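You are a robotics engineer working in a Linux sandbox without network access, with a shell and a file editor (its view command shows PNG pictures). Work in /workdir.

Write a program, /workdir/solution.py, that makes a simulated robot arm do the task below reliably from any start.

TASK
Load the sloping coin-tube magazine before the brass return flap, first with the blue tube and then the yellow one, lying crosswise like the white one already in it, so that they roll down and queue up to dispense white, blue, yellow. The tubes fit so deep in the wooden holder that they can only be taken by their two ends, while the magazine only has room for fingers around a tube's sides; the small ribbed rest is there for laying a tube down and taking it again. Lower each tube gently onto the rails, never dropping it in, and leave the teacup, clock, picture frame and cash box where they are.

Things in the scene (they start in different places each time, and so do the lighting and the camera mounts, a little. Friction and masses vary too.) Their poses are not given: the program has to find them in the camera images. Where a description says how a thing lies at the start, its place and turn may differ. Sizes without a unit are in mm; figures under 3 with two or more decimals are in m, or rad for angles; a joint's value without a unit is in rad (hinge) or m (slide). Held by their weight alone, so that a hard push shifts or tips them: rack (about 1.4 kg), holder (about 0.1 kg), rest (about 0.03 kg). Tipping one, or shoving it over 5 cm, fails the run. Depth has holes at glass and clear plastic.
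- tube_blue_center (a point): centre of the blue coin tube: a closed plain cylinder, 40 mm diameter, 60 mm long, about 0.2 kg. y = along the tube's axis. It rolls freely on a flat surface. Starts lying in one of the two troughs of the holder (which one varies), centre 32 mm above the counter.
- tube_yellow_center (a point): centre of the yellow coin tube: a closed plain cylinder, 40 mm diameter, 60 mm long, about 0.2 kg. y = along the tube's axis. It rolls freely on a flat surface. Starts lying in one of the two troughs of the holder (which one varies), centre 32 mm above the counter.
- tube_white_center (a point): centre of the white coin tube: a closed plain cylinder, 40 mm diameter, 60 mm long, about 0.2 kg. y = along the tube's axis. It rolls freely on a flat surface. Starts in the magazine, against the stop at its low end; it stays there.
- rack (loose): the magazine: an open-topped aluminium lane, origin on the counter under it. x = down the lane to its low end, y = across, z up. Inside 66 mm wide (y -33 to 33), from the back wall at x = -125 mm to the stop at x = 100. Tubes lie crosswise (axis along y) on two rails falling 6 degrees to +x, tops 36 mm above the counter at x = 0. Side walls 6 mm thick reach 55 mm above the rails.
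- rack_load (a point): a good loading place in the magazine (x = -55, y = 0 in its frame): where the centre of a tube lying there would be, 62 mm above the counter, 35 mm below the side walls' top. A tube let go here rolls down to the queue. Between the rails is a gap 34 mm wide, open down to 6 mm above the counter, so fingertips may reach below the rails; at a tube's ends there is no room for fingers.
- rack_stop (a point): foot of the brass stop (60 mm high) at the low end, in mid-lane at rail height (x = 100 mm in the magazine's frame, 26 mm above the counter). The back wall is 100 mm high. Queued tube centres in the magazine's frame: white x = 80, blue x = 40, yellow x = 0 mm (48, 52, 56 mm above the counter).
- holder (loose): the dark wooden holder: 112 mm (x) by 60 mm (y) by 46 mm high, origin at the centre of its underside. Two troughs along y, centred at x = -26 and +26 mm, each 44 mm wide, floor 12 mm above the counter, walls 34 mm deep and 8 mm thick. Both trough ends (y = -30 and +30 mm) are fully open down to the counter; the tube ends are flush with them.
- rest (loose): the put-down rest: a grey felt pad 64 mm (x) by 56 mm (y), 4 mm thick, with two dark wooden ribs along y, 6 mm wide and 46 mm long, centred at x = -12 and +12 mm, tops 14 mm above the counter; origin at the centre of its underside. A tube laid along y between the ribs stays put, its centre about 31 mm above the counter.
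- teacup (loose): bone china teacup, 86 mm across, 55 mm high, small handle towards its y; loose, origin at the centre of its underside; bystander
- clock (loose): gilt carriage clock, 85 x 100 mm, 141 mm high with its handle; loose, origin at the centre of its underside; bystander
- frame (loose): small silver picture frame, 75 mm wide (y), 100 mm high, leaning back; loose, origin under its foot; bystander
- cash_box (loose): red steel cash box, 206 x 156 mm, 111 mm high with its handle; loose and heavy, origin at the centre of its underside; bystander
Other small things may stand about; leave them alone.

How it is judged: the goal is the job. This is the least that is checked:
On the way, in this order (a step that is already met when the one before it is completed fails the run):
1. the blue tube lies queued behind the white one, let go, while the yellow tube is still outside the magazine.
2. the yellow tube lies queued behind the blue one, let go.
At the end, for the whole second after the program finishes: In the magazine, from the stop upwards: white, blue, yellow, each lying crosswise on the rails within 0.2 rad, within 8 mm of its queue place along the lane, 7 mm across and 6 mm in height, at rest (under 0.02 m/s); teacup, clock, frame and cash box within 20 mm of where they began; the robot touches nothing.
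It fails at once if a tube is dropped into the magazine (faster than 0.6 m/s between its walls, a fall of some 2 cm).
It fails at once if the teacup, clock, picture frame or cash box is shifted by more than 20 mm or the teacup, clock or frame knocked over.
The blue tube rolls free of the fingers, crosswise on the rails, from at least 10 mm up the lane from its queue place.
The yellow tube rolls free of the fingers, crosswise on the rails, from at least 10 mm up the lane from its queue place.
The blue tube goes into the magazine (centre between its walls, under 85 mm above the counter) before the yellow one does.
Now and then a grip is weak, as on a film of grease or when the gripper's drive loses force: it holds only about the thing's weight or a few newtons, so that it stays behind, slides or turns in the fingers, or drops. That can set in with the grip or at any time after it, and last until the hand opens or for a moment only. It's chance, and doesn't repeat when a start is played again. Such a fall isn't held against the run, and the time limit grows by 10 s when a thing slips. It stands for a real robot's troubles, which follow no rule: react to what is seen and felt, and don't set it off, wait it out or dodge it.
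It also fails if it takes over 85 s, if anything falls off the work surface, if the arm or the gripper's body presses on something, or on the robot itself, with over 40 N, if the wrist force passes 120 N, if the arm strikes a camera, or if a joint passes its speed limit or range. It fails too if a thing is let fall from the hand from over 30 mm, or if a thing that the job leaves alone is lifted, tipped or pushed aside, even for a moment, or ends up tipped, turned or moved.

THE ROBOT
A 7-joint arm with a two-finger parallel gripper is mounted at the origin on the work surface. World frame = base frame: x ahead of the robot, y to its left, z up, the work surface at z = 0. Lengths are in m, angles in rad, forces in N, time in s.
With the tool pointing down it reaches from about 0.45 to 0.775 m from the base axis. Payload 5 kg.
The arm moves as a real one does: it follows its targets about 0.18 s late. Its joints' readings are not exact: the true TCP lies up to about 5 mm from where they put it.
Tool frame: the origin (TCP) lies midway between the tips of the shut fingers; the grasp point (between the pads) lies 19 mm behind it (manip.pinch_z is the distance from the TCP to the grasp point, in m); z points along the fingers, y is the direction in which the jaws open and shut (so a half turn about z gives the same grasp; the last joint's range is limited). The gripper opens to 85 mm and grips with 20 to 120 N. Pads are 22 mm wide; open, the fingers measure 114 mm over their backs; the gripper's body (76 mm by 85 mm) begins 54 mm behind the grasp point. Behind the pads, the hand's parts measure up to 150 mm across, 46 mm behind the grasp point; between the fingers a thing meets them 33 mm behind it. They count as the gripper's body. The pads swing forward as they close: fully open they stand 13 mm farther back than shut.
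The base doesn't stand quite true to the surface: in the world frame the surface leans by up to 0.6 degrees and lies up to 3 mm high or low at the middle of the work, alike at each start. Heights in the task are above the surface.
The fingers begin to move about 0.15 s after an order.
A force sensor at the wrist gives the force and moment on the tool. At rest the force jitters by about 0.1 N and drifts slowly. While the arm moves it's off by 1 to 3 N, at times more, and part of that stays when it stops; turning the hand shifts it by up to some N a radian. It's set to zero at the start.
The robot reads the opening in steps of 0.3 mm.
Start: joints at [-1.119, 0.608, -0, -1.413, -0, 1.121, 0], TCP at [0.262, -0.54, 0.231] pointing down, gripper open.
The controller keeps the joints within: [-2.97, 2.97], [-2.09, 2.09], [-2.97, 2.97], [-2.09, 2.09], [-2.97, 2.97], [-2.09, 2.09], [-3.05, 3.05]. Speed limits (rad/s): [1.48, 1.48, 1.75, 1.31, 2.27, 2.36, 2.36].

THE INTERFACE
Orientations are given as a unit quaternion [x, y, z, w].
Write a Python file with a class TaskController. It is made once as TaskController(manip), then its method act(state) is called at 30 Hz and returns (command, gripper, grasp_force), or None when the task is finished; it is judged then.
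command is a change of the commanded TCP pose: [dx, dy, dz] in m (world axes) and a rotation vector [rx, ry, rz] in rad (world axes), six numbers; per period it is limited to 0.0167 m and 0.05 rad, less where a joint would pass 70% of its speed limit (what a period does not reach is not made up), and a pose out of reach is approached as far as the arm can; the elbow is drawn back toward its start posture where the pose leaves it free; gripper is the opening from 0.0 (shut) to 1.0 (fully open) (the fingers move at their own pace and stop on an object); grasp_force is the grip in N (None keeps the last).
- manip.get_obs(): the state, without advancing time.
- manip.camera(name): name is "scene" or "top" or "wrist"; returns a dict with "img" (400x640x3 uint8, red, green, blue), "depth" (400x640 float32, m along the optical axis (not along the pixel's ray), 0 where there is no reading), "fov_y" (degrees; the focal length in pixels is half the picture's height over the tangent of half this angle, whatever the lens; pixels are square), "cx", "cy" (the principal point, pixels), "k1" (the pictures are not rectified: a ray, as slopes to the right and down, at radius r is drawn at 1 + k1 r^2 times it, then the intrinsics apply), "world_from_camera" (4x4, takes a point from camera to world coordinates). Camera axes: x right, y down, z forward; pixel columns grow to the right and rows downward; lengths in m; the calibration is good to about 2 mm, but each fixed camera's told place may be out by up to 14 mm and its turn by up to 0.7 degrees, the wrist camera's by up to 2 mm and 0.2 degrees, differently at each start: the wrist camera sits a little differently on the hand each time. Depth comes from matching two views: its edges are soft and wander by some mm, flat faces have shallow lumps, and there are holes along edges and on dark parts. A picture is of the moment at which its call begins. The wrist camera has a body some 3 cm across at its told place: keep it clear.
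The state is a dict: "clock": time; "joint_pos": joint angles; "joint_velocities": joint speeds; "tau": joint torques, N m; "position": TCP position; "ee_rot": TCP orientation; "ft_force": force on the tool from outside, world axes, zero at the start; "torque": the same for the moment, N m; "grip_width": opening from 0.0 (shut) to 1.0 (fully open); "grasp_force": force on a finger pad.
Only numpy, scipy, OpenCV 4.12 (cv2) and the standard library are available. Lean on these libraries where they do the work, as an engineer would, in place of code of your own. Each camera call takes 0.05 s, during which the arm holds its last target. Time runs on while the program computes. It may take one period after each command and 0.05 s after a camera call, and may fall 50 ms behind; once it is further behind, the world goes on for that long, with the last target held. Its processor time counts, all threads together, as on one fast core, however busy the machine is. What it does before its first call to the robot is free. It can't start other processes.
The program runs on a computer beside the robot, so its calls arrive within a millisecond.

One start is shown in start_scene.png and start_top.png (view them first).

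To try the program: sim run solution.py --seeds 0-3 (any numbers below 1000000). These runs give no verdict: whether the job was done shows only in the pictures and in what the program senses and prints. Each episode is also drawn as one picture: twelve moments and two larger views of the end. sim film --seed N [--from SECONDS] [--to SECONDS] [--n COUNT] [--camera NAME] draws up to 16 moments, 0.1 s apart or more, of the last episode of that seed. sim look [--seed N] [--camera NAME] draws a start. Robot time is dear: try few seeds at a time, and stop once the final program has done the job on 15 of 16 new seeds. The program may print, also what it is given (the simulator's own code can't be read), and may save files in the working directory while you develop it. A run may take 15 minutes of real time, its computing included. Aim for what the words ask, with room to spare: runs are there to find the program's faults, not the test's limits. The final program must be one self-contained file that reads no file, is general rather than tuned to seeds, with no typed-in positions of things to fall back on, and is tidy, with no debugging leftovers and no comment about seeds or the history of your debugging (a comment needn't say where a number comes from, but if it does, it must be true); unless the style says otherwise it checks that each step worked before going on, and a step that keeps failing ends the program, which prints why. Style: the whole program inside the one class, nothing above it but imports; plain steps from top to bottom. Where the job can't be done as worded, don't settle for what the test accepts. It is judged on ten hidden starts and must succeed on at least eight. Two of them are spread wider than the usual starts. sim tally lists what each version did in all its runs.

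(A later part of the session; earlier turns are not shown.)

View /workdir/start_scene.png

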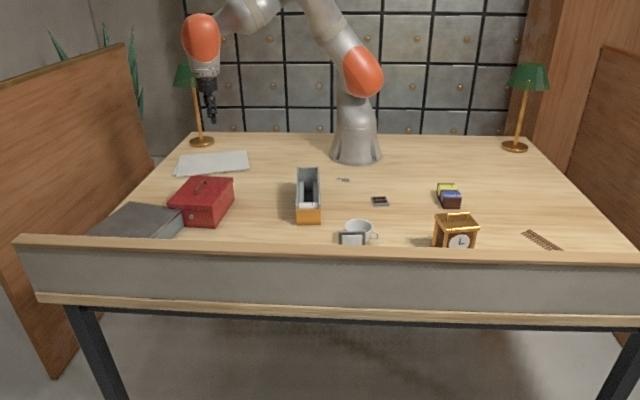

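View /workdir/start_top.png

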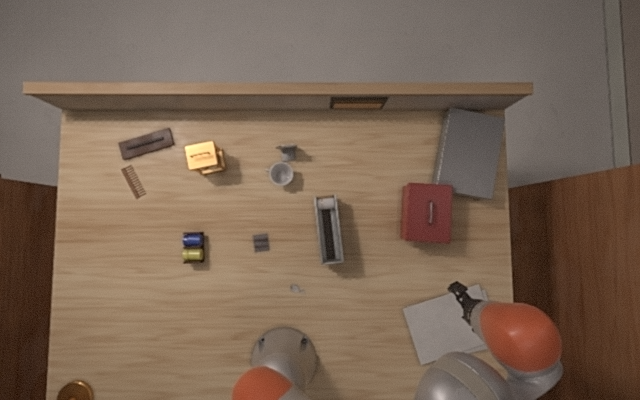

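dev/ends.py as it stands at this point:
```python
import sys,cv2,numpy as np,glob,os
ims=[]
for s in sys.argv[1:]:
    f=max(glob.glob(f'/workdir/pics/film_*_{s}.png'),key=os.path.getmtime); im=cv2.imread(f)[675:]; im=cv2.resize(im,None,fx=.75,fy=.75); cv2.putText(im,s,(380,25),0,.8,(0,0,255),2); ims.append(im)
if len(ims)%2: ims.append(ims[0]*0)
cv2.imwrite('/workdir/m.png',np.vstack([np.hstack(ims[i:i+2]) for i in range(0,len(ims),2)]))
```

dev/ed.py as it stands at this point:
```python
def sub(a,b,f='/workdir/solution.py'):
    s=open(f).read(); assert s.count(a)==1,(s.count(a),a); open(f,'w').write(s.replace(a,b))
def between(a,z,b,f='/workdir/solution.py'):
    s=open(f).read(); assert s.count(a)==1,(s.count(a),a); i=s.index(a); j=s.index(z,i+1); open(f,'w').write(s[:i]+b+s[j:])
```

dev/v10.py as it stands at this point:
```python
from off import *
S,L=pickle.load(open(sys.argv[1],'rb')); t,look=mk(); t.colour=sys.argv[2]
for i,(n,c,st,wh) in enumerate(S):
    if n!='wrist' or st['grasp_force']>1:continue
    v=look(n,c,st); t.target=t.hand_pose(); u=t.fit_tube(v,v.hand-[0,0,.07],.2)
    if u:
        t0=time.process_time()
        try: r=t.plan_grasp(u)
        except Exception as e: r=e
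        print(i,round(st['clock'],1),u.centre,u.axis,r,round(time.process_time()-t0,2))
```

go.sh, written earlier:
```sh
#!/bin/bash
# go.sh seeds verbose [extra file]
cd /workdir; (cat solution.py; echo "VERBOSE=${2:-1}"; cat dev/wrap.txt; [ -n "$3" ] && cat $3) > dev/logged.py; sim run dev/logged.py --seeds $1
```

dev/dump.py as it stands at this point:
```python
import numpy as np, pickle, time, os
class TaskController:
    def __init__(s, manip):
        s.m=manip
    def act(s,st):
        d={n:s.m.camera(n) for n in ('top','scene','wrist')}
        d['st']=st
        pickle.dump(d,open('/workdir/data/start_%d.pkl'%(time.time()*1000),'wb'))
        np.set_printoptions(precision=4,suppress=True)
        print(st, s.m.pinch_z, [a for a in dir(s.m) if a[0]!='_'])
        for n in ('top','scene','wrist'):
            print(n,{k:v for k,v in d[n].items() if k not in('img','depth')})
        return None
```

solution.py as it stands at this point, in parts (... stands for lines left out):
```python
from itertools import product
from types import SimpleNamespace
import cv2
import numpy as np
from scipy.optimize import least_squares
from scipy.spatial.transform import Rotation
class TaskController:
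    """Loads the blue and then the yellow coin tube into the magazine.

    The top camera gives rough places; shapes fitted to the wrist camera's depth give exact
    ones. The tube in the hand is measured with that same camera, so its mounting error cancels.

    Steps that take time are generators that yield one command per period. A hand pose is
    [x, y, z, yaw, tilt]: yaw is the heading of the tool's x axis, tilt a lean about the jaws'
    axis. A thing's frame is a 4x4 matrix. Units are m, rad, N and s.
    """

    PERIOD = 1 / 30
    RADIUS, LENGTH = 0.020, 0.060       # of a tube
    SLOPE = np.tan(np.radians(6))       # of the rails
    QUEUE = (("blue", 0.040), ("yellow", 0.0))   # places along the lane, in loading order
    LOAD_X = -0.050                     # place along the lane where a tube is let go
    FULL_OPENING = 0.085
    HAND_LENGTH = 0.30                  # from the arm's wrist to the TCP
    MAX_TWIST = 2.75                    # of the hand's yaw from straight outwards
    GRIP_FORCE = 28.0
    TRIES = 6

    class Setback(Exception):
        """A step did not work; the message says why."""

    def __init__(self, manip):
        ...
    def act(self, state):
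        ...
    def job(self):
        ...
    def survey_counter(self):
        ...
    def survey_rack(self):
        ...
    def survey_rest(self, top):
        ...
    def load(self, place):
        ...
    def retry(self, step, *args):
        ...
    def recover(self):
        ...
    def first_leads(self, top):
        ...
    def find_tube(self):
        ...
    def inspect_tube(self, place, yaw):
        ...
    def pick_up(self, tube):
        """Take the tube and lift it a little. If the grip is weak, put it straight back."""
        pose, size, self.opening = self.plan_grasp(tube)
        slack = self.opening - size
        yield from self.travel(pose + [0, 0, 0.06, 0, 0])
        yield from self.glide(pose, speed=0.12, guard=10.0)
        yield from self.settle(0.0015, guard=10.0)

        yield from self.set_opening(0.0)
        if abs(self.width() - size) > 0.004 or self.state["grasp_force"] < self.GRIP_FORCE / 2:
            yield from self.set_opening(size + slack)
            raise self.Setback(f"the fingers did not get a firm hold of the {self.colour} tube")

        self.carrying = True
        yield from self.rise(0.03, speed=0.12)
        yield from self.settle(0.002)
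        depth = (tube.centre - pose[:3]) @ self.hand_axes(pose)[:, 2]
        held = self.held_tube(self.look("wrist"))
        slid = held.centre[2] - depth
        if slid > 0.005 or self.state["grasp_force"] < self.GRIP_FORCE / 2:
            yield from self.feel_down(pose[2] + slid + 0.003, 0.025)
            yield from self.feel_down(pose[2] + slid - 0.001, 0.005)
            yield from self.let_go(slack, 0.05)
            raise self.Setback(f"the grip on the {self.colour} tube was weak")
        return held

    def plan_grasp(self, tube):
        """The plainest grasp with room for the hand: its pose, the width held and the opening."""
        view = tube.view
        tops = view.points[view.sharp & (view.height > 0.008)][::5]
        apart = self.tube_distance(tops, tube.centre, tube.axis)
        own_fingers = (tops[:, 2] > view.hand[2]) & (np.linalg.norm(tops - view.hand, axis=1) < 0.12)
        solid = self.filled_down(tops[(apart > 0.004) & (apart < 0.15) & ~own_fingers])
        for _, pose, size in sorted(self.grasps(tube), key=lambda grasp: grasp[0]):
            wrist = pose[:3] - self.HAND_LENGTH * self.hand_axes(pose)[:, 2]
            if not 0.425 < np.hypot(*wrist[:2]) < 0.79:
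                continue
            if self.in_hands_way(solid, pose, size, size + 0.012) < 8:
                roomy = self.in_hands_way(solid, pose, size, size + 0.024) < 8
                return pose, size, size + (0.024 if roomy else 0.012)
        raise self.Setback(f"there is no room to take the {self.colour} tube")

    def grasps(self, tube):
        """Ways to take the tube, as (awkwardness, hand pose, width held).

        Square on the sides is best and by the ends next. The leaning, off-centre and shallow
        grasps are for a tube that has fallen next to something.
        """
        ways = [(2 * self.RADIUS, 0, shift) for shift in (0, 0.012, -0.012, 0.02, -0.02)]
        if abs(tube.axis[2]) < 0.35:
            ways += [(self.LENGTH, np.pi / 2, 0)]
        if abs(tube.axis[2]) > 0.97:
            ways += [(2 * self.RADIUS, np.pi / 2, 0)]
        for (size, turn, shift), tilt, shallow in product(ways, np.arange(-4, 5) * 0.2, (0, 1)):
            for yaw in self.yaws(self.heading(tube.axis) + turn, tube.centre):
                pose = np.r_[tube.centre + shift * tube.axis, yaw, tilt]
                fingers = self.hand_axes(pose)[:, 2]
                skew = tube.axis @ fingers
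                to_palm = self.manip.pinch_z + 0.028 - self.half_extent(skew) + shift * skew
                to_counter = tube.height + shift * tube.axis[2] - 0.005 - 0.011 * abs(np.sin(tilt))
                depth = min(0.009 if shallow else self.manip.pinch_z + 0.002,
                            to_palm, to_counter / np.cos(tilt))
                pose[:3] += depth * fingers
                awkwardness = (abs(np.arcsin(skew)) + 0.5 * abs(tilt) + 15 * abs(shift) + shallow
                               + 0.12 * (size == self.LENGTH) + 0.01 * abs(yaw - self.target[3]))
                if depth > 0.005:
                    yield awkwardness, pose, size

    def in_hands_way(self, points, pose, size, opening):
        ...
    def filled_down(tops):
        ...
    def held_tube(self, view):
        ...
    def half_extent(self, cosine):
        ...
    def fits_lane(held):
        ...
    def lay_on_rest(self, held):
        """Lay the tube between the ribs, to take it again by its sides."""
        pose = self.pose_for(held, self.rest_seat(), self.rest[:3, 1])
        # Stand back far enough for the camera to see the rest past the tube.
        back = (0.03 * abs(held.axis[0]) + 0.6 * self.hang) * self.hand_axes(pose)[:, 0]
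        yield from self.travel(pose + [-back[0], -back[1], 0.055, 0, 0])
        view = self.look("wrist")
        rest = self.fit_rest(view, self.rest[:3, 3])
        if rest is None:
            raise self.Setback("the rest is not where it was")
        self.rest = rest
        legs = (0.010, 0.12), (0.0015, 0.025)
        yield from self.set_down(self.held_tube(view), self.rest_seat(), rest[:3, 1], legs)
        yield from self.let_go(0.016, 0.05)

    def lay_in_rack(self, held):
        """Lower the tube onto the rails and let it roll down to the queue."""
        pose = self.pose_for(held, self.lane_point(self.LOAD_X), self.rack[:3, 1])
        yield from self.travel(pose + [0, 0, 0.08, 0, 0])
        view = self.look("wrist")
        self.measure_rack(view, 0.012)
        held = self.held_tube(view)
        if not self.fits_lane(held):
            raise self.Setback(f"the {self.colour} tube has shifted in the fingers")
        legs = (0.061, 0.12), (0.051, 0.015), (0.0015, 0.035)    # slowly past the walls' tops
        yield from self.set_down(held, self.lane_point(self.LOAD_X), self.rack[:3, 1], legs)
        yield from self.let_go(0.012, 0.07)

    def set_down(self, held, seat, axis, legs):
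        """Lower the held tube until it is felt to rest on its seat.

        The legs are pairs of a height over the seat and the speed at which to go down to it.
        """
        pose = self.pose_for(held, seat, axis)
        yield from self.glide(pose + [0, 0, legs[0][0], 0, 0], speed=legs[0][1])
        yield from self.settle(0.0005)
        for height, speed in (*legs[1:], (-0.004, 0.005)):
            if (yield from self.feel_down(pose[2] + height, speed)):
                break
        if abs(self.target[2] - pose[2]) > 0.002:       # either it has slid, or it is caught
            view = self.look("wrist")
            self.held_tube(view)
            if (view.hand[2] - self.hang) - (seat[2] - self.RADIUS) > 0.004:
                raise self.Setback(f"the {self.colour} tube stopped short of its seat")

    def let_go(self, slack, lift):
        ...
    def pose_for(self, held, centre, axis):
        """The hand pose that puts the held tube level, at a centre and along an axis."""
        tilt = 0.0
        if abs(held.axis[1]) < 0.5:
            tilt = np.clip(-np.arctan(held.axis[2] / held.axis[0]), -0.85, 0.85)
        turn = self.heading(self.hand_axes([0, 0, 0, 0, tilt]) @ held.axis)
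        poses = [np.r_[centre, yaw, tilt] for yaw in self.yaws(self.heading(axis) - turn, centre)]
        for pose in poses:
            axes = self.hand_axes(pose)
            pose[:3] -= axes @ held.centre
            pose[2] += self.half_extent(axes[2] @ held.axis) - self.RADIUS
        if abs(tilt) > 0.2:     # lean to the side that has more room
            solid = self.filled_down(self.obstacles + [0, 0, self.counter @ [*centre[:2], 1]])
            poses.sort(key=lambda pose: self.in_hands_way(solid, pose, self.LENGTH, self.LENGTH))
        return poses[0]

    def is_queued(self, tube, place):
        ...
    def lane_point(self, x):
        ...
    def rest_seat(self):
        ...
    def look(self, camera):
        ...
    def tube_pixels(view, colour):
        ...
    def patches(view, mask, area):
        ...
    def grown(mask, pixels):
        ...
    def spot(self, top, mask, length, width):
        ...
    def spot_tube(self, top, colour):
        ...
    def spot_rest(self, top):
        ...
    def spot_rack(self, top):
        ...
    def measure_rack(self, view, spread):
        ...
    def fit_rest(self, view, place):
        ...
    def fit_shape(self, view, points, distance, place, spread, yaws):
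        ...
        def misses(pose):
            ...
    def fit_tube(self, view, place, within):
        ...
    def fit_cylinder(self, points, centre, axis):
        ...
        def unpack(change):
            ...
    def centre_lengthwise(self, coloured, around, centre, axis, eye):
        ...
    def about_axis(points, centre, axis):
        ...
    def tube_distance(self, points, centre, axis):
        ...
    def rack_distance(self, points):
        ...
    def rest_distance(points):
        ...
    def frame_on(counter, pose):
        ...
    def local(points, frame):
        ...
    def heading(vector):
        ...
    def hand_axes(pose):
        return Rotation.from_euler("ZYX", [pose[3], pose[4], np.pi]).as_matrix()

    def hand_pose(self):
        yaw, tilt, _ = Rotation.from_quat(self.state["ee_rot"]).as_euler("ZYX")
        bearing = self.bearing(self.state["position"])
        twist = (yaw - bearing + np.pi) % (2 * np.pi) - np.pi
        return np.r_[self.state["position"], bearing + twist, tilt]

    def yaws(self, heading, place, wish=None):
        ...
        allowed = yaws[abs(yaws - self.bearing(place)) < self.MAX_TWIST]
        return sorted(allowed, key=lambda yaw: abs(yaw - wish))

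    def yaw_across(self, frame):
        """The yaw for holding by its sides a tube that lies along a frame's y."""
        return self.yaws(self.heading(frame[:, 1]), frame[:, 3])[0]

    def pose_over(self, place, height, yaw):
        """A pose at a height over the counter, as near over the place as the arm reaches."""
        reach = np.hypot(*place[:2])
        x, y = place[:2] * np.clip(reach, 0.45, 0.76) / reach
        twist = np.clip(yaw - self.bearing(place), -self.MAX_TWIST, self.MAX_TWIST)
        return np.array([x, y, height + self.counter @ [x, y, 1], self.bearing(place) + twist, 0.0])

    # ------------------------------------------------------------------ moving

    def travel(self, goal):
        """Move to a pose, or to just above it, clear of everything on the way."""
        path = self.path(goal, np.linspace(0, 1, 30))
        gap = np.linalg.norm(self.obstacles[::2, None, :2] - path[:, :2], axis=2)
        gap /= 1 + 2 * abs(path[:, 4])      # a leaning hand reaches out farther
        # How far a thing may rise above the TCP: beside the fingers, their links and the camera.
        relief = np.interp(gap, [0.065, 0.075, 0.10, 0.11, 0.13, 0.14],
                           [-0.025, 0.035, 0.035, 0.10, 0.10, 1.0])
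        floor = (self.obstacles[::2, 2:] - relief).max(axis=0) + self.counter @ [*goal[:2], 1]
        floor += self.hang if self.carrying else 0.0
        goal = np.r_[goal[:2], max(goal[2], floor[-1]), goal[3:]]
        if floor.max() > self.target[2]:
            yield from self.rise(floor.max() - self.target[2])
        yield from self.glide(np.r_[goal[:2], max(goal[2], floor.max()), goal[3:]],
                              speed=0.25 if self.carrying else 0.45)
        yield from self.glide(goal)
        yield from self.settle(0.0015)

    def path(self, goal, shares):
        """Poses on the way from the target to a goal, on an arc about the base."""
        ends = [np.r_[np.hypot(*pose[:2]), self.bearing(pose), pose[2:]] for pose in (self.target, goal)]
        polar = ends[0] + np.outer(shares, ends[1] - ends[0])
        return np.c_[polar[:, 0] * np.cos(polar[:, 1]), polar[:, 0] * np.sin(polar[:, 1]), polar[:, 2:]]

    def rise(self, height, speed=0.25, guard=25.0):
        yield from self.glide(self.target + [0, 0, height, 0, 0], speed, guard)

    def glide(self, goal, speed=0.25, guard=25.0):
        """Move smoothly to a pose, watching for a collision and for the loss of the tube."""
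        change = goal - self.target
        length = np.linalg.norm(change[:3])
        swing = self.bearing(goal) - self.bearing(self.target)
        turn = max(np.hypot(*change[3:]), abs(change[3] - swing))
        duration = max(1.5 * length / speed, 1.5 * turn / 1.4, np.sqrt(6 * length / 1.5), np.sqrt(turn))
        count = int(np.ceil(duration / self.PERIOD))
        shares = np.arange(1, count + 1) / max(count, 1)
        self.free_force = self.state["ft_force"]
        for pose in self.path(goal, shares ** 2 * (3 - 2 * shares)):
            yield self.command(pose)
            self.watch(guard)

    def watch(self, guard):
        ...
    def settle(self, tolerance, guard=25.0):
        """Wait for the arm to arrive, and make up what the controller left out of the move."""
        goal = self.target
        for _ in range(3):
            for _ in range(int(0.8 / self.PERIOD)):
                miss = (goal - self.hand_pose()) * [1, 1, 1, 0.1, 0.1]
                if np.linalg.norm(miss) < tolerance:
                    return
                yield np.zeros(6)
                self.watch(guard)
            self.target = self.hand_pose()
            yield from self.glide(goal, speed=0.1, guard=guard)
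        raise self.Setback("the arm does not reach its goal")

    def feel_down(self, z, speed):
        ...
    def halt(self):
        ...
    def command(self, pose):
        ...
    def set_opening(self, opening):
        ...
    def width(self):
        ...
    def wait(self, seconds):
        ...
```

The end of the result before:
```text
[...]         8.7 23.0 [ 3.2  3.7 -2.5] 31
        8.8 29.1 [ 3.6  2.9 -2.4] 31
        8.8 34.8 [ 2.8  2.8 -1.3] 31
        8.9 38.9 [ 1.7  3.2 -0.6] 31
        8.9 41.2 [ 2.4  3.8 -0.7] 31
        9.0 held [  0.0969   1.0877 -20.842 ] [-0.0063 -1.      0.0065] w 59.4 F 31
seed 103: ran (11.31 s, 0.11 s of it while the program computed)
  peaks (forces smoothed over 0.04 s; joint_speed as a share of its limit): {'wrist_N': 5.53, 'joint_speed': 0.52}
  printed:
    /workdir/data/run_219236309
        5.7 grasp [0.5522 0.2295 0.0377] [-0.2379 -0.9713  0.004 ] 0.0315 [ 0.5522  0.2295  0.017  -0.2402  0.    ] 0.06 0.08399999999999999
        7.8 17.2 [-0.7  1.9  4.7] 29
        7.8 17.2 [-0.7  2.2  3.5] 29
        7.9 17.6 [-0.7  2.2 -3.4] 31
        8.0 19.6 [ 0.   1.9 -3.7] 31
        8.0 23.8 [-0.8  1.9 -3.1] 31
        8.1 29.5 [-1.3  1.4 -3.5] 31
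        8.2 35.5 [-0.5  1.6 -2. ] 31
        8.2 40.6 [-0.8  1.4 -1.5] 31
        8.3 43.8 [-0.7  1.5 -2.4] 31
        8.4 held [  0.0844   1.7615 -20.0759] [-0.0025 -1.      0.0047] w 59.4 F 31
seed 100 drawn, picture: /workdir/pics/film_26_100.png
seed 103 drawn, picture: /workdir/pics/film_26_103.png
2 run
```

```bash
cd /workdir; sim run solution.py --seeds 104-109 | grep -v drawn; python3 dev/ends.py 104 105 106 107 108 109
```

View /workdir/m.png

```text
seed 104: ran (53.48 s, 0.29 s of it while the program computed)
  peaks (forces smoothed over 0.04 s; joint_speed as a share of its limit): {'wrist_N': 9.74, 'joint_speed': 0.56}
  printed:
    Done: the tubes are queued white, blue, yellow.
seed 105: ran (53.13 s, 0.14 s of it while the program computed)
  peaks (forces smoothed over 0.04 s; joint_speed as a share of its limit): {'wrist_N': 10.31, 'joint_speed': 0.54}
  printed:
    Done: the tubes are queued white, blue, yellow.
seed 106: ran (60.28 s, 0.17 s of it while the program computed)
  peaks (forces smoothed over 0.04 s; joint_speed as a share of its limit): {'wrist_N': 17.96, 'joint_speed': 0.51}
  printed:
    35.4 s: the grip on the yellow tube was weak.
    Done: the tubes are queued white, blue, yellow.
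seed 107: ran (58.37 s, 0.23 s of it while the program computed)
  peaks (forces smoothed over 0.04 s; joint_speed as a share of its limit): {'wrist_N': 12.78, 'joint_speed': 0.55}
  printed:
    44.2 s: the grip on the yellow tube was weak.
    Done: the tubes are queued white, blue, yellow.
seed 108: ran (51.95 s, 0.1 s of it while the program computed)
  peaks (forces smoothed over 0.04 s; joint_speed as a share of its limit): {'wrist_N': 10.22, 'joint_speed': 0.55}
  printed:
    Done: the tubes are queued white, blue, yellow.
seed 109: ran (53.33 s, 0.11 s of it while the program computed)
  peaks (forces smoothed over 0.04 s; joint_speed as a share of its limit): {'wrist_N': 11.7, 'joint_speed': 0.55}
  printed:
    Done: the tubes are queued white, blue, yellow.
6 run
```

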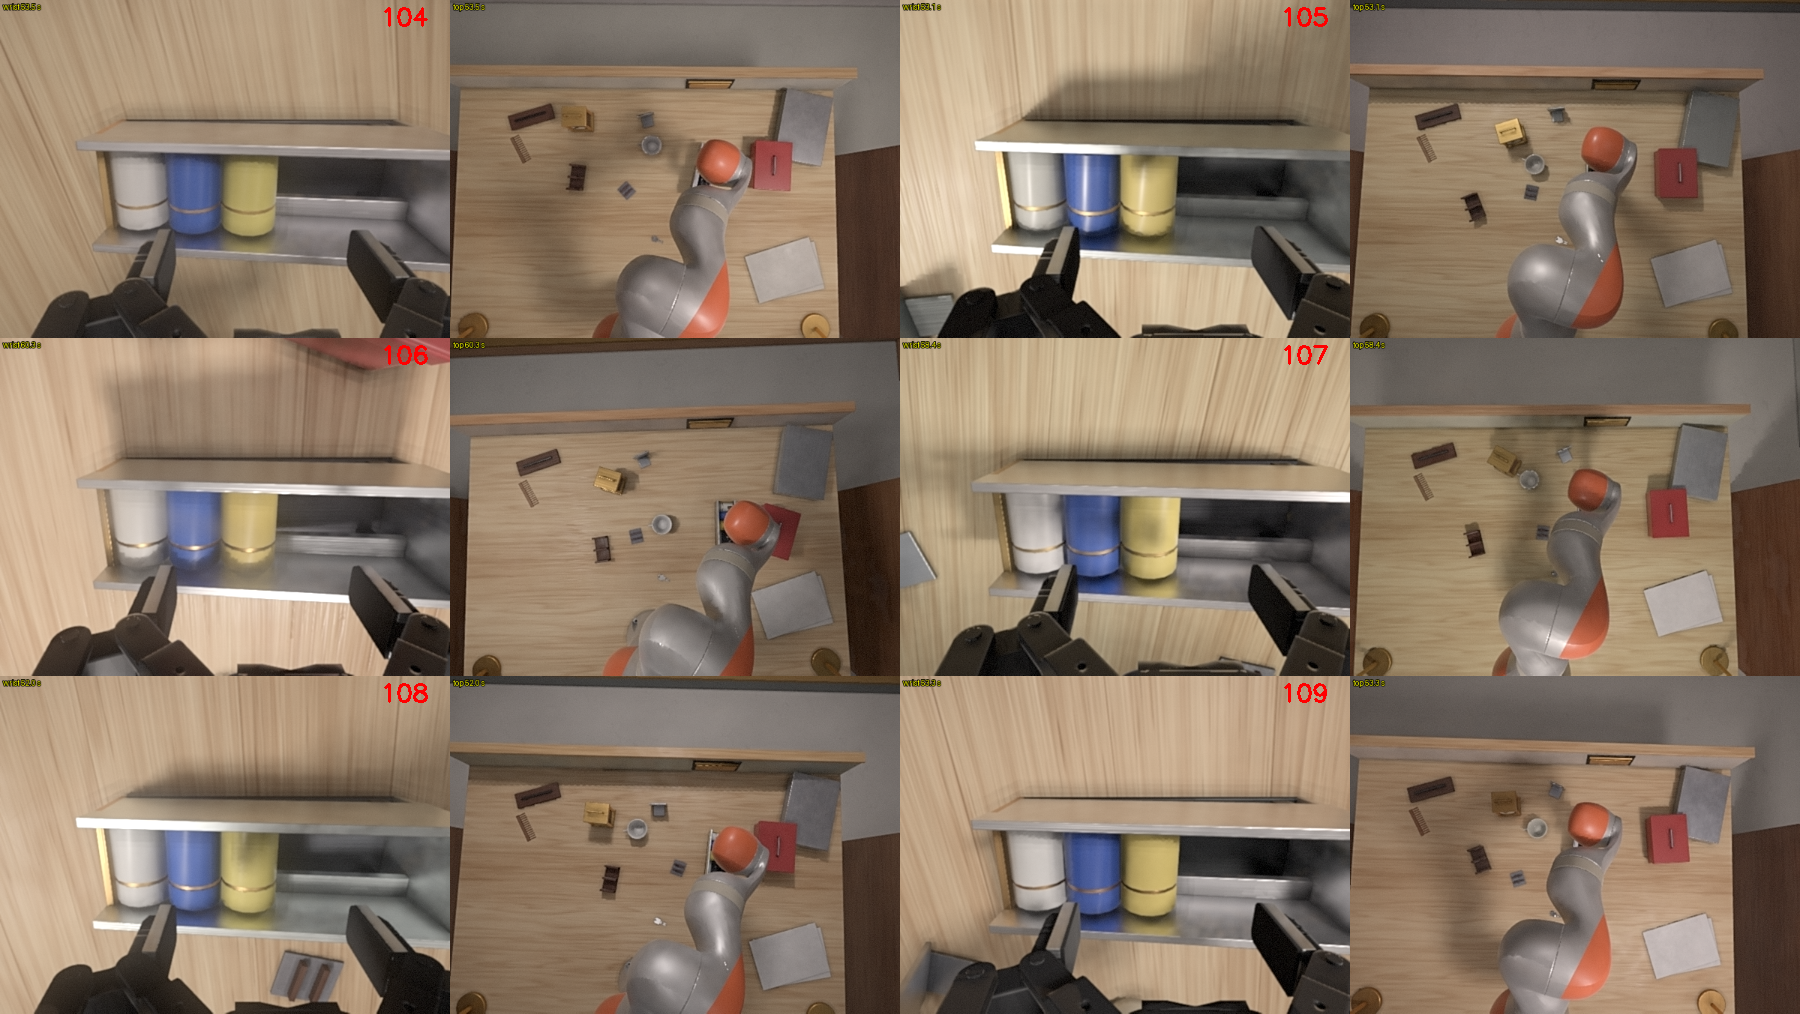

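```bash
cd /workdir; sim run solution.py --seeds 110-115 | grep -v drawn; python3 dev/ends.py 110 111 112 113 114 115
```

View /workdir/m.png

```text
seed 110: ran (52.29 s, 0.14 s of it while the program computed)
  peaks (forces smoothed over 0.04 s; joint_speed as a share of its limit): {'wrist_N': 9.7, 'joint_speed': 0.57}
  printed:
    Done: the tubes are queued white, blue, yellow.
seed 111: ran (73.5 s, 0.05 s of it while the program computed)
  peaks (forces smoothed over 0.04 s; joint_speed as a share of its limit): {'wrist_N': 12.33, 'joint_speed': 0.51}
  printed:
    19.8 s: the blue tube is not held squarely by its sides.
    30.1 s: the blue tube is not held squarely by its sides.
    40.5 s: the blue tube is not held squarely by its sides.
    50.9 s: the blue tube is not held squarely by its sides.
    61.2 s: the blue tube is not held squarely by its sides.
    71.6 s: the blue tube is not held squarely by its sides.
    Stopped: 6 tries failed; in the last, the blue tube is not held squarely by its sides.
seed 112: ran (58.61 s, 0.14 s of it while the program computed)
  peaks (forces smoothed over 0.04 s; joint_speed as a share of its limit): {'wrist_N': 12.44, 'joint_speed': 0.57}
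  printed:
    45.3 s: the grip on the yellow tube was weak.
    Done: the tubes are queued white, blue, yellow.
seed 113: ran (60.91 s, 0.21 s of it while the program computed)
  peaks (forces smoothed over 0.04 s; joint_speed as a share of its limit): {'wrist_N': 13.85, 'joint_speed': 0.51}
  printed:
    45.6 s: the grip on the yellow tube was weak.
    Done: the tubes are queued white, blue, yellow.
seed 114: ran (74.14 s, 0.46 s of it while the program computed)
  peaks (forces smoothed over 0.04 s; joint_speed as a share of its limit): {'wrist_N': 10.59, 'joint_speed': 0.57}
  printed:
    20.4 s: the blue tube is not held squarely by its sides.
    31.0 s: the blue tube is not held squarely by its sides.
    41.3 s: the blue tube is not held squarely by its sides.
    51.6 s: the blue tube is not held squarely by its sides.
    61.9 s: the blue tube is not held squarely by its sides.
    72.3 s: the blue tube is not held squarely by its sides.
    Stopped: 6 tries failed; in the last, the blue tube is not held squarely by its sides.
seed 115: ran (56.4 s, 0.43 s of it while the program computed)
  peaks (forces smoothed over 0.04 s; joint_speed as a share of its limit): {'wrist_N': 9.74, 'joint_speed': 0.51}
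  printed:
    42.8 s: the grip on the yellow tube was weak.
    Done: the tubes are queued white, blue, yellow.
6 run
```

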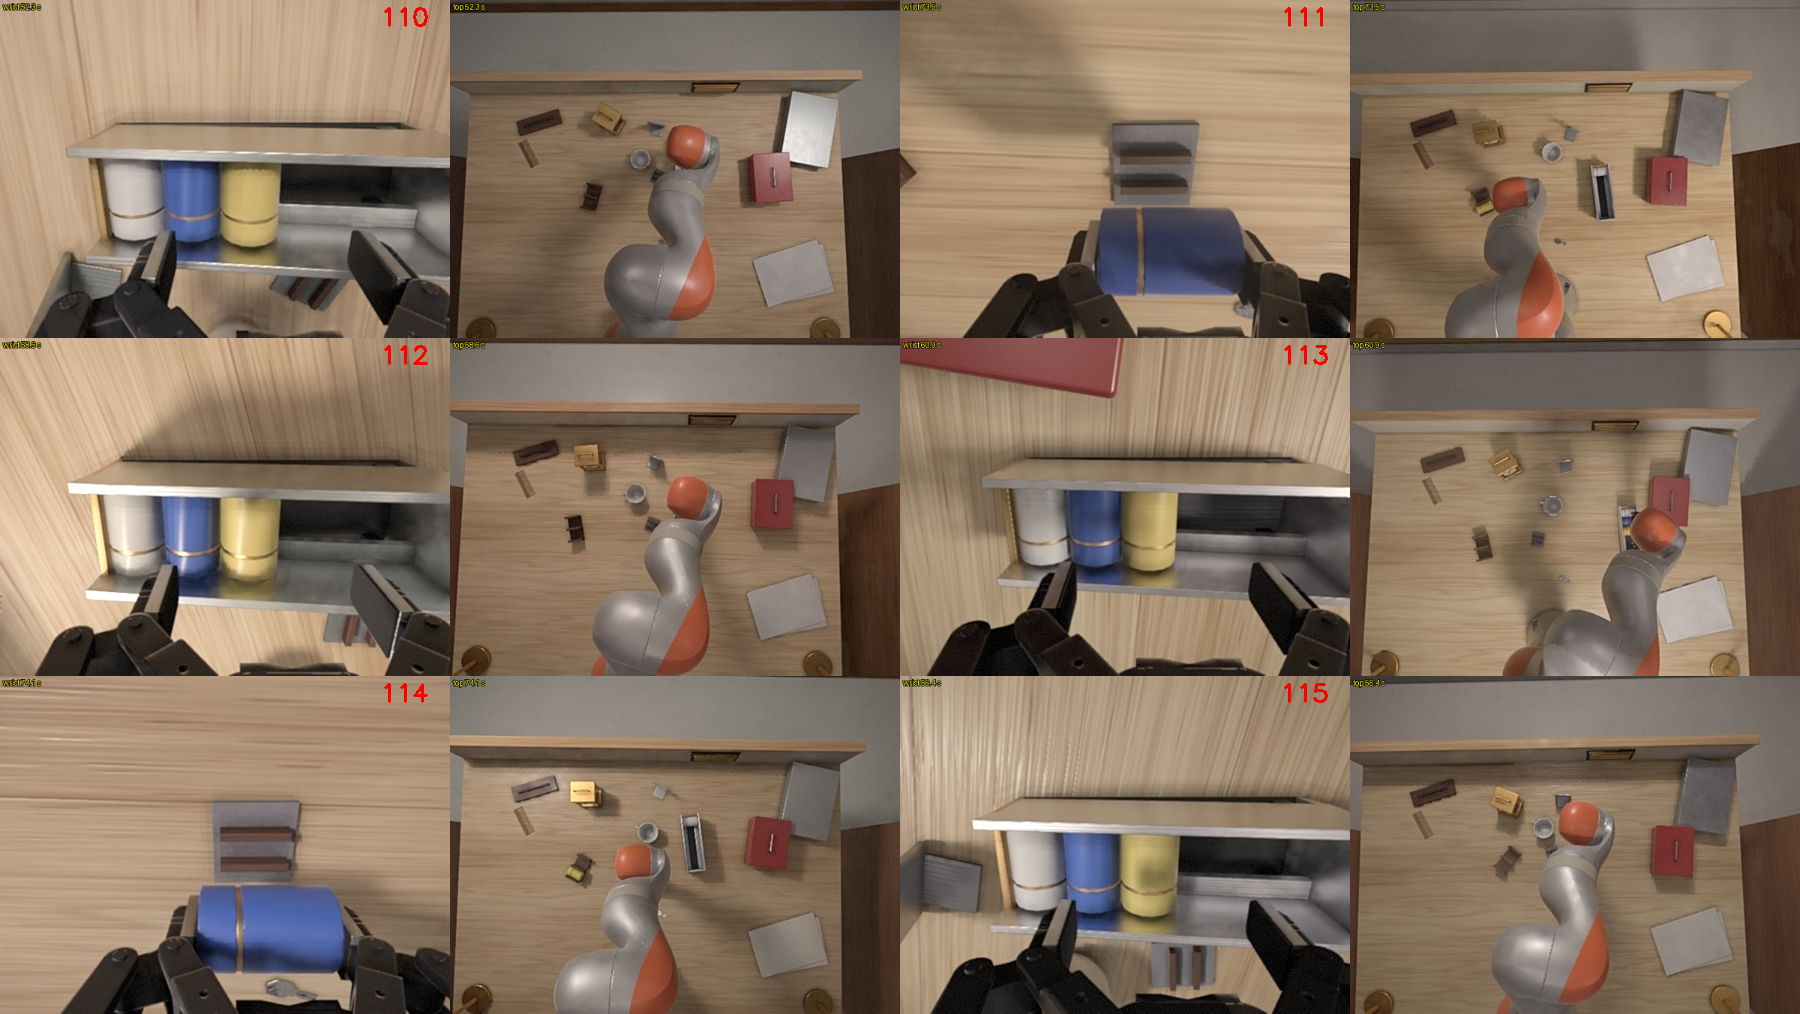

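```bash
cd /workdir; sim film --seed 112 --from 41.9 --to 44.9 --n 16 --camera wrist; sim film --seed 115 --from 39.4 --to 42.4 --n 16 --camera wrist; python3 -c "
import cv2,glob,numpy as np
cv2.imwrite('m2.png',np.hstack([cv2.imread(glob.glob(f'pics/part_*_{s}.png')[0]) for s in (112,115)]))"; cd dev; cat > early.txt <<'E'
_L = TaskController
class TaskController(_L):
    def plan_grasp(s, t):
        s.n = getattr(s,'n',0)+1
        r = super().plan_grasp(t)
        if s.n == 2: raise RuntimeError('enough')
        return r
E
./go.sh 111,114 1 dev/early.txt 2>&1 | grep 'run_\|grasp \['
```

View /workdir/m2.png

```text
picture: /workdir/pics/part_4_112.png
picture: /workdir/pics/part_5_115.png
    /workdir/data/run_220221172
        5.7 grasp [0.4667 0.2954 0.0364] [-0.3984  0.9172 -0.0099] 0.0317 [0.4667 0.2954 0.0157 0.4098 0.    ] 0.06 0.08399999999999999
       15.8 grasp [0.4149 0.0709 0.0347] [ 0.0489 -0.9988  0.0098] 0.0313 [0.4108 0.0707 0.0144 0.0489 0.2   ] 0.06 0.08399999999999999
    /workdir/data/run_220221225
        5.8 grasp [0.4742 0.295  0.0348] [-0.4524 -0.8918 -0.0004] 0.0318 [ 0.4742  0.295   0.0141 -0.4694  0.    ] 0.06 0.08399999999999999
       16.3 grasp [0.4223 0.0016 0.0333] [ 0.0354 -0.9993  0.0099] 0.0314 [0.4182 0.0015 0.013  0.0354 0.2   ] 0.06 0.08399999999999999
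```

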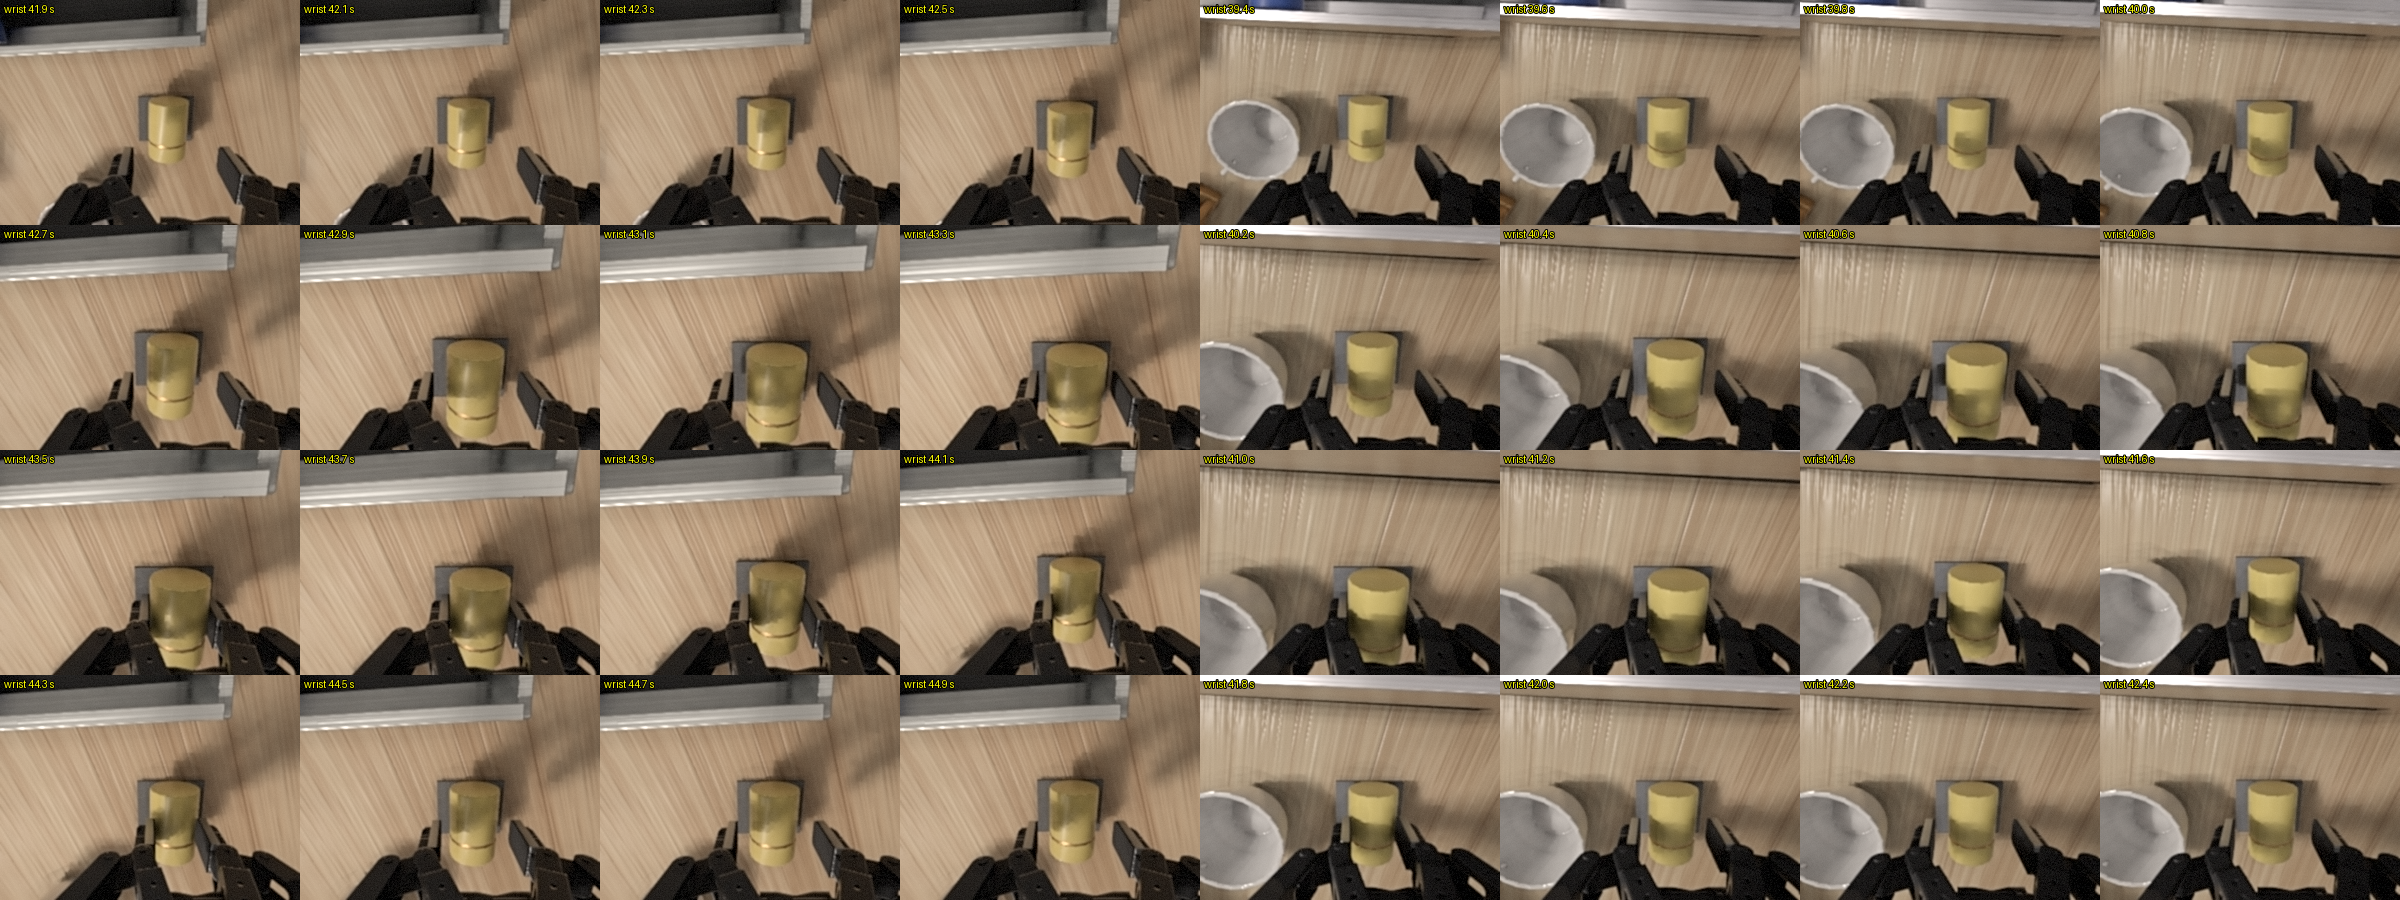

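```bash
cd /workdir/dev; python3 - <<'E'
from ed import *
import re
sub('''    [x, y, z, yaw, tilt]: yaw is the heading of the tool's x axis, tilt a lean about the jaws'
    axis. A thing's frame is a 4x4 matrix. Units are m, rad, N and s.''','''    [x, y, z, yaw, tilt, roll]: yaw is the heading of the tool's x axis, tilt a lean about its y
    axis and roll one about its x axis. A thing's frame is a 4x4 matrix. Units are m, rad, N, s.''')
sub('''    PERIOD = 1 / 30
''','''    PERIOD = 1 / 30
    UP, _, TILT, ROLL = np.eye(6)[2:]   # unit changes of a hand pose
''')
sub("    UP, _, TILT, ROLL = np.eye(6)[2:]   # unit","    UP, TILT, ROLL = np.eye(6)[[2, 4, 5]]       # unit")
sub('''    HAND_LENGTH = 0.30                  # from the arm's wrist to the TCP
''','''    HAND_LENGTH = 0.30                  # from the arm's wrist to the TCP
    REACH = 0.43, 0.775                 # of the wrist from the base axis
''')
sub('pose + [0, 0, 0.06, 0, 0]','pose + 0.06 * self.UP')
sub('pose + [-back[0], -back[1], 0.055, 0, 0]','pose + [-back[0], -back[1], 0.055, 0, 0, 0]')
sub('pose + [0, 0, 0.08, 0, 0]','pose + 0.08 * self.UP')
sub('pose + [0, 0, legs[0][0], 0, 0]','pose + legs[0][0] * self.UP')
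sub('self.target + [0, 0, height, 0, 0]','self.target + height * self.UP')
sub('''            wrist = pose[:3] - self.HAND_LENGTH * self.hand_axes(pose)[:, 2]
            if not 0.425 < np.hypot(*wrist[:2]) < 0.79:
                continue
''','')
between('''                pose = np.r_[tube.centre + shift * tube.axis, yaw, tilt]''','''                if depth > 0.005''','''                by_ends = size == self.LENGTH
                pose = self.within_reach(np.r_[tube.centre + shift * tube.axis, yaw, tilt, 0], by_ends)
                if pose is None:
                    continue
                axes = self.hand_axes(pose)
                skew = tube.axis @ axes[:, 2]
                to_palm = self.manip.pinch_z + 0.028 - self.half_extent(skew) + shift * skew
                tip_corner = abs(axes[2, :2]) @ [0.011, 0.035]
                to_counter = tube.height + shift * tube.axis[2] - 0.005 - tip_corner
                depth = min(0.010 if shallow else self.manip.pinch_z + 0.002,
                            to_palm, to_counter / -axes[2, 2])
                pose[:3] += depth * axes[:, 2]
                awkwardness = (abs(np.arcsin(skew)) + 0.5 * abs(pose[4]) + 15 * abs(shift)
                               + 0.1 * shallow + 0.15 * by_ends + 0.01 * abs(yaw - self.target[3]))
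''')
between('''        tilt = 0.0
        if abs(held.axis[1]) < 0.5:''','''        if abs(tilt) > 0.2''','''        by_ends = abs(held.axis[1]) > 0.5
        tilt = 0.0 if by_ends else np.clip(-np.arctan(held.axis[2] / held.axis[0]), -0.85, 0.85)
        turn = self.heading(self.hand_axes(tilt * self.TILT) @ held.axis)
        poses = []
        for yaw in self.yaws(self.heading(axis) - turn, centre):
            pose = self.within_reach(np.r_[centre, yaw, tilt, 0], by_ends)
            if pose is not None:
                axes = self.hand_axes(pose)
                pose[:3] -= axes @ held.centre
                poses.append(pose + (self.half_extent(axes[2] @ held.axis) - self.RADIUS) * self.UP)
        if not poses:
            raise self.Setback(f"the place for the {self.colour} tube is out of reach")
''')
sub('[pose[3], pose[4], np.pi]','[pose[3], pose[4], pose[5] + np.pi]')
sub('yaw, tilt, _ = Rotation','yaw, tilt, roll = Rotation')
sub('bearing + twist, tilt]','bearing + twist, tilt, roll % (2 * np.pi) - np.pi]')
between('''    def pose_over''','''    # ------------------------------------------------------------------ moving''','''    def within_reach(self, pose, by_ends):
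        """Lean the hand about the tube's axis as little as brings a pose within reach, else None."""
        for lean in (0, 0.1, -0.1, 0.2, -0.2, 0.3, -0.3):
            leaning = pose + lean * (self.TILT if by_ends else self.ROLL)
            wrist = leaning[:3] - self.HAND_LENGTH * self.hand_axes(leaning)[:, 2]
            if self.REACH[0] < np.hypot(*wrist[:2]) < self.REACH[1]:
                return leaning
        return None

    def pose_over(self, place, height, yaw):
        """An upright pose at a height over the counter, as near over a place as the arm reaches."""
        reach, bearing = np.hypot(*place[:2]), self.bearing(place)
        x, y = place[:2] * np.clip(reach, *self.REACH) / reach
        twist = np.clip(yaw - bearing, -self.MAX_TWIST, self.MAX_TWIST)
        return np.array([x, y, height + self.counter @ [x, y, 1], bearing + twist, 0, 0])

''')
sub('gap /= 1 + 2 * abs(path[:, 4])      #','gap /= 1 + 2 * np.hypot(path[:, 4], path[:, 5])     #')
sub('max(np.hypot(*change[3:]), abs','max(np.linalg.norm(change[3:]), abs')
sub('[1, 1, 1, 0.1, 0.1]','[1, 1, 1, 0.1, 0.1, 0.1]')
sub('''        ends = [np.r_[np.hypot(*pose[:2]), self.bearing(pose), pose[2:]] for pose in (self.target, goal)]
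        polar = ends[0] + np.outer(shares, ends[1] - ends[0])
        return np.c_[polar[:, 0] * np.cos(polar[:, 1]), polar[:, 0] * np.sin(polar[:, 1]), polar[:, 2:]]''','''        start, end = (np.r_[np.hypot(*pose[:2]), self.bearing(pose), pose[2:]]
                      for pose in (self.target, goal))
        reach, bearing, *others = (start + np.outer(shares, end - start)).T
        return np.column_stack([reach * np.cos(bearing), reach * np.sin(bearing), *others])''')
E
OMP_NUM_THREADS=1 python3 v10.py ../data/run_220221172 blue;  OMP_NUM_THREADS=1 python3 v10.py ../data/run_216733725 yellow | sed -n '1p;7p;9p'
cd ..; rm data/start_*; sed -i "s/('top','scene','wrist')}/('top',)}/; /print(/d; /for n in ('top','scene','wrist'):/d" dev/dump.py; cat dev/dump.py; sim run dev/dump.py --seeds 200-239 | tail -1; ls data/start_* | wc -l
```

```text
2 4.2 [0.4647 0.2945 0.0348] [-0.3829  0.9238 -0.0063] (array([0.4647, 0.2945, 0.0141, 0.393 , 0.    , 0.    ]), 0.06, 0.08399999999999999) 0.06
3 5.5 [0.4666 0.2954 0.0363] [-0.399   0.9169 -0.0061] (array([0.4666, 0.2954, 0.0156, 0.4104, 0.    , 0.    ]), 0.06, 0.08399999999999999) 0.05
4 5.7 [0.4667 0.2954 0.0364] [-0.3984  0.9172 -0.0099] (array([0.4667, 0.2954, 0.0157, 0.4098, 0.    , 0.    ]), 0.06, 0.08399999999999999) 0.05
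7 15.6 [0.4149 0.0709 0.0347] [ 0.0451 -0.999   0.0073] (array([ 0.4128,  0.0708,  0.0141, -1.5256,  0.    , -0.1   ]), 0.04, 0.064) 0.05
8 15.8 [0.4149 0.0709 0.0347] [ 0.0489 -0.9988  0.0098] (array([ 0.4129,  0.0708,  0.0141, -1.5219,  0.    , -0.1   ]), 0.04, 0.064) 0.05
4 5.6 [0.5267 0.3197 0.0372] [-0.1148  0.9934  0.0015] (array([0.5267, 0.3197, 0.0165, 0.1151, 0.    , 0.    ]), 0.06, 0.08399999999999999) 0.04
20 40.2 [ 0.4569 -0.0436  0.0352] [-0.1429 -0.9897 -0.0013] (array([ 0.4569, -0.0436,  0.0145, -1.7142,  0.    ,  0.    ]), 0.04, 0.064) 0.04
26 50.8 [ 0.5916 -0.0681  0.0258] [ 0.0415 -0.9991 -0.0013] (array([ 0.5908, -0.0481,  0.0112, -1.5293,  0.    ,  0.    ]), 0.04, 0.064) 0.11
import numpy as np, pickle, time, os
class TaskController:
    def __init__(s, manip):
        s.m=manip
    def act(s,st):
        d={n:s.m.camera(n) for n in ('top',)}
        d['st']=st
        pickle.dump(d,open('/workdir/data/start_%d.pkl'%(time.time()*1000),'wb'))
        np.set_printoptions(precision=4,suppress=True)
        return None
40 run
40
```

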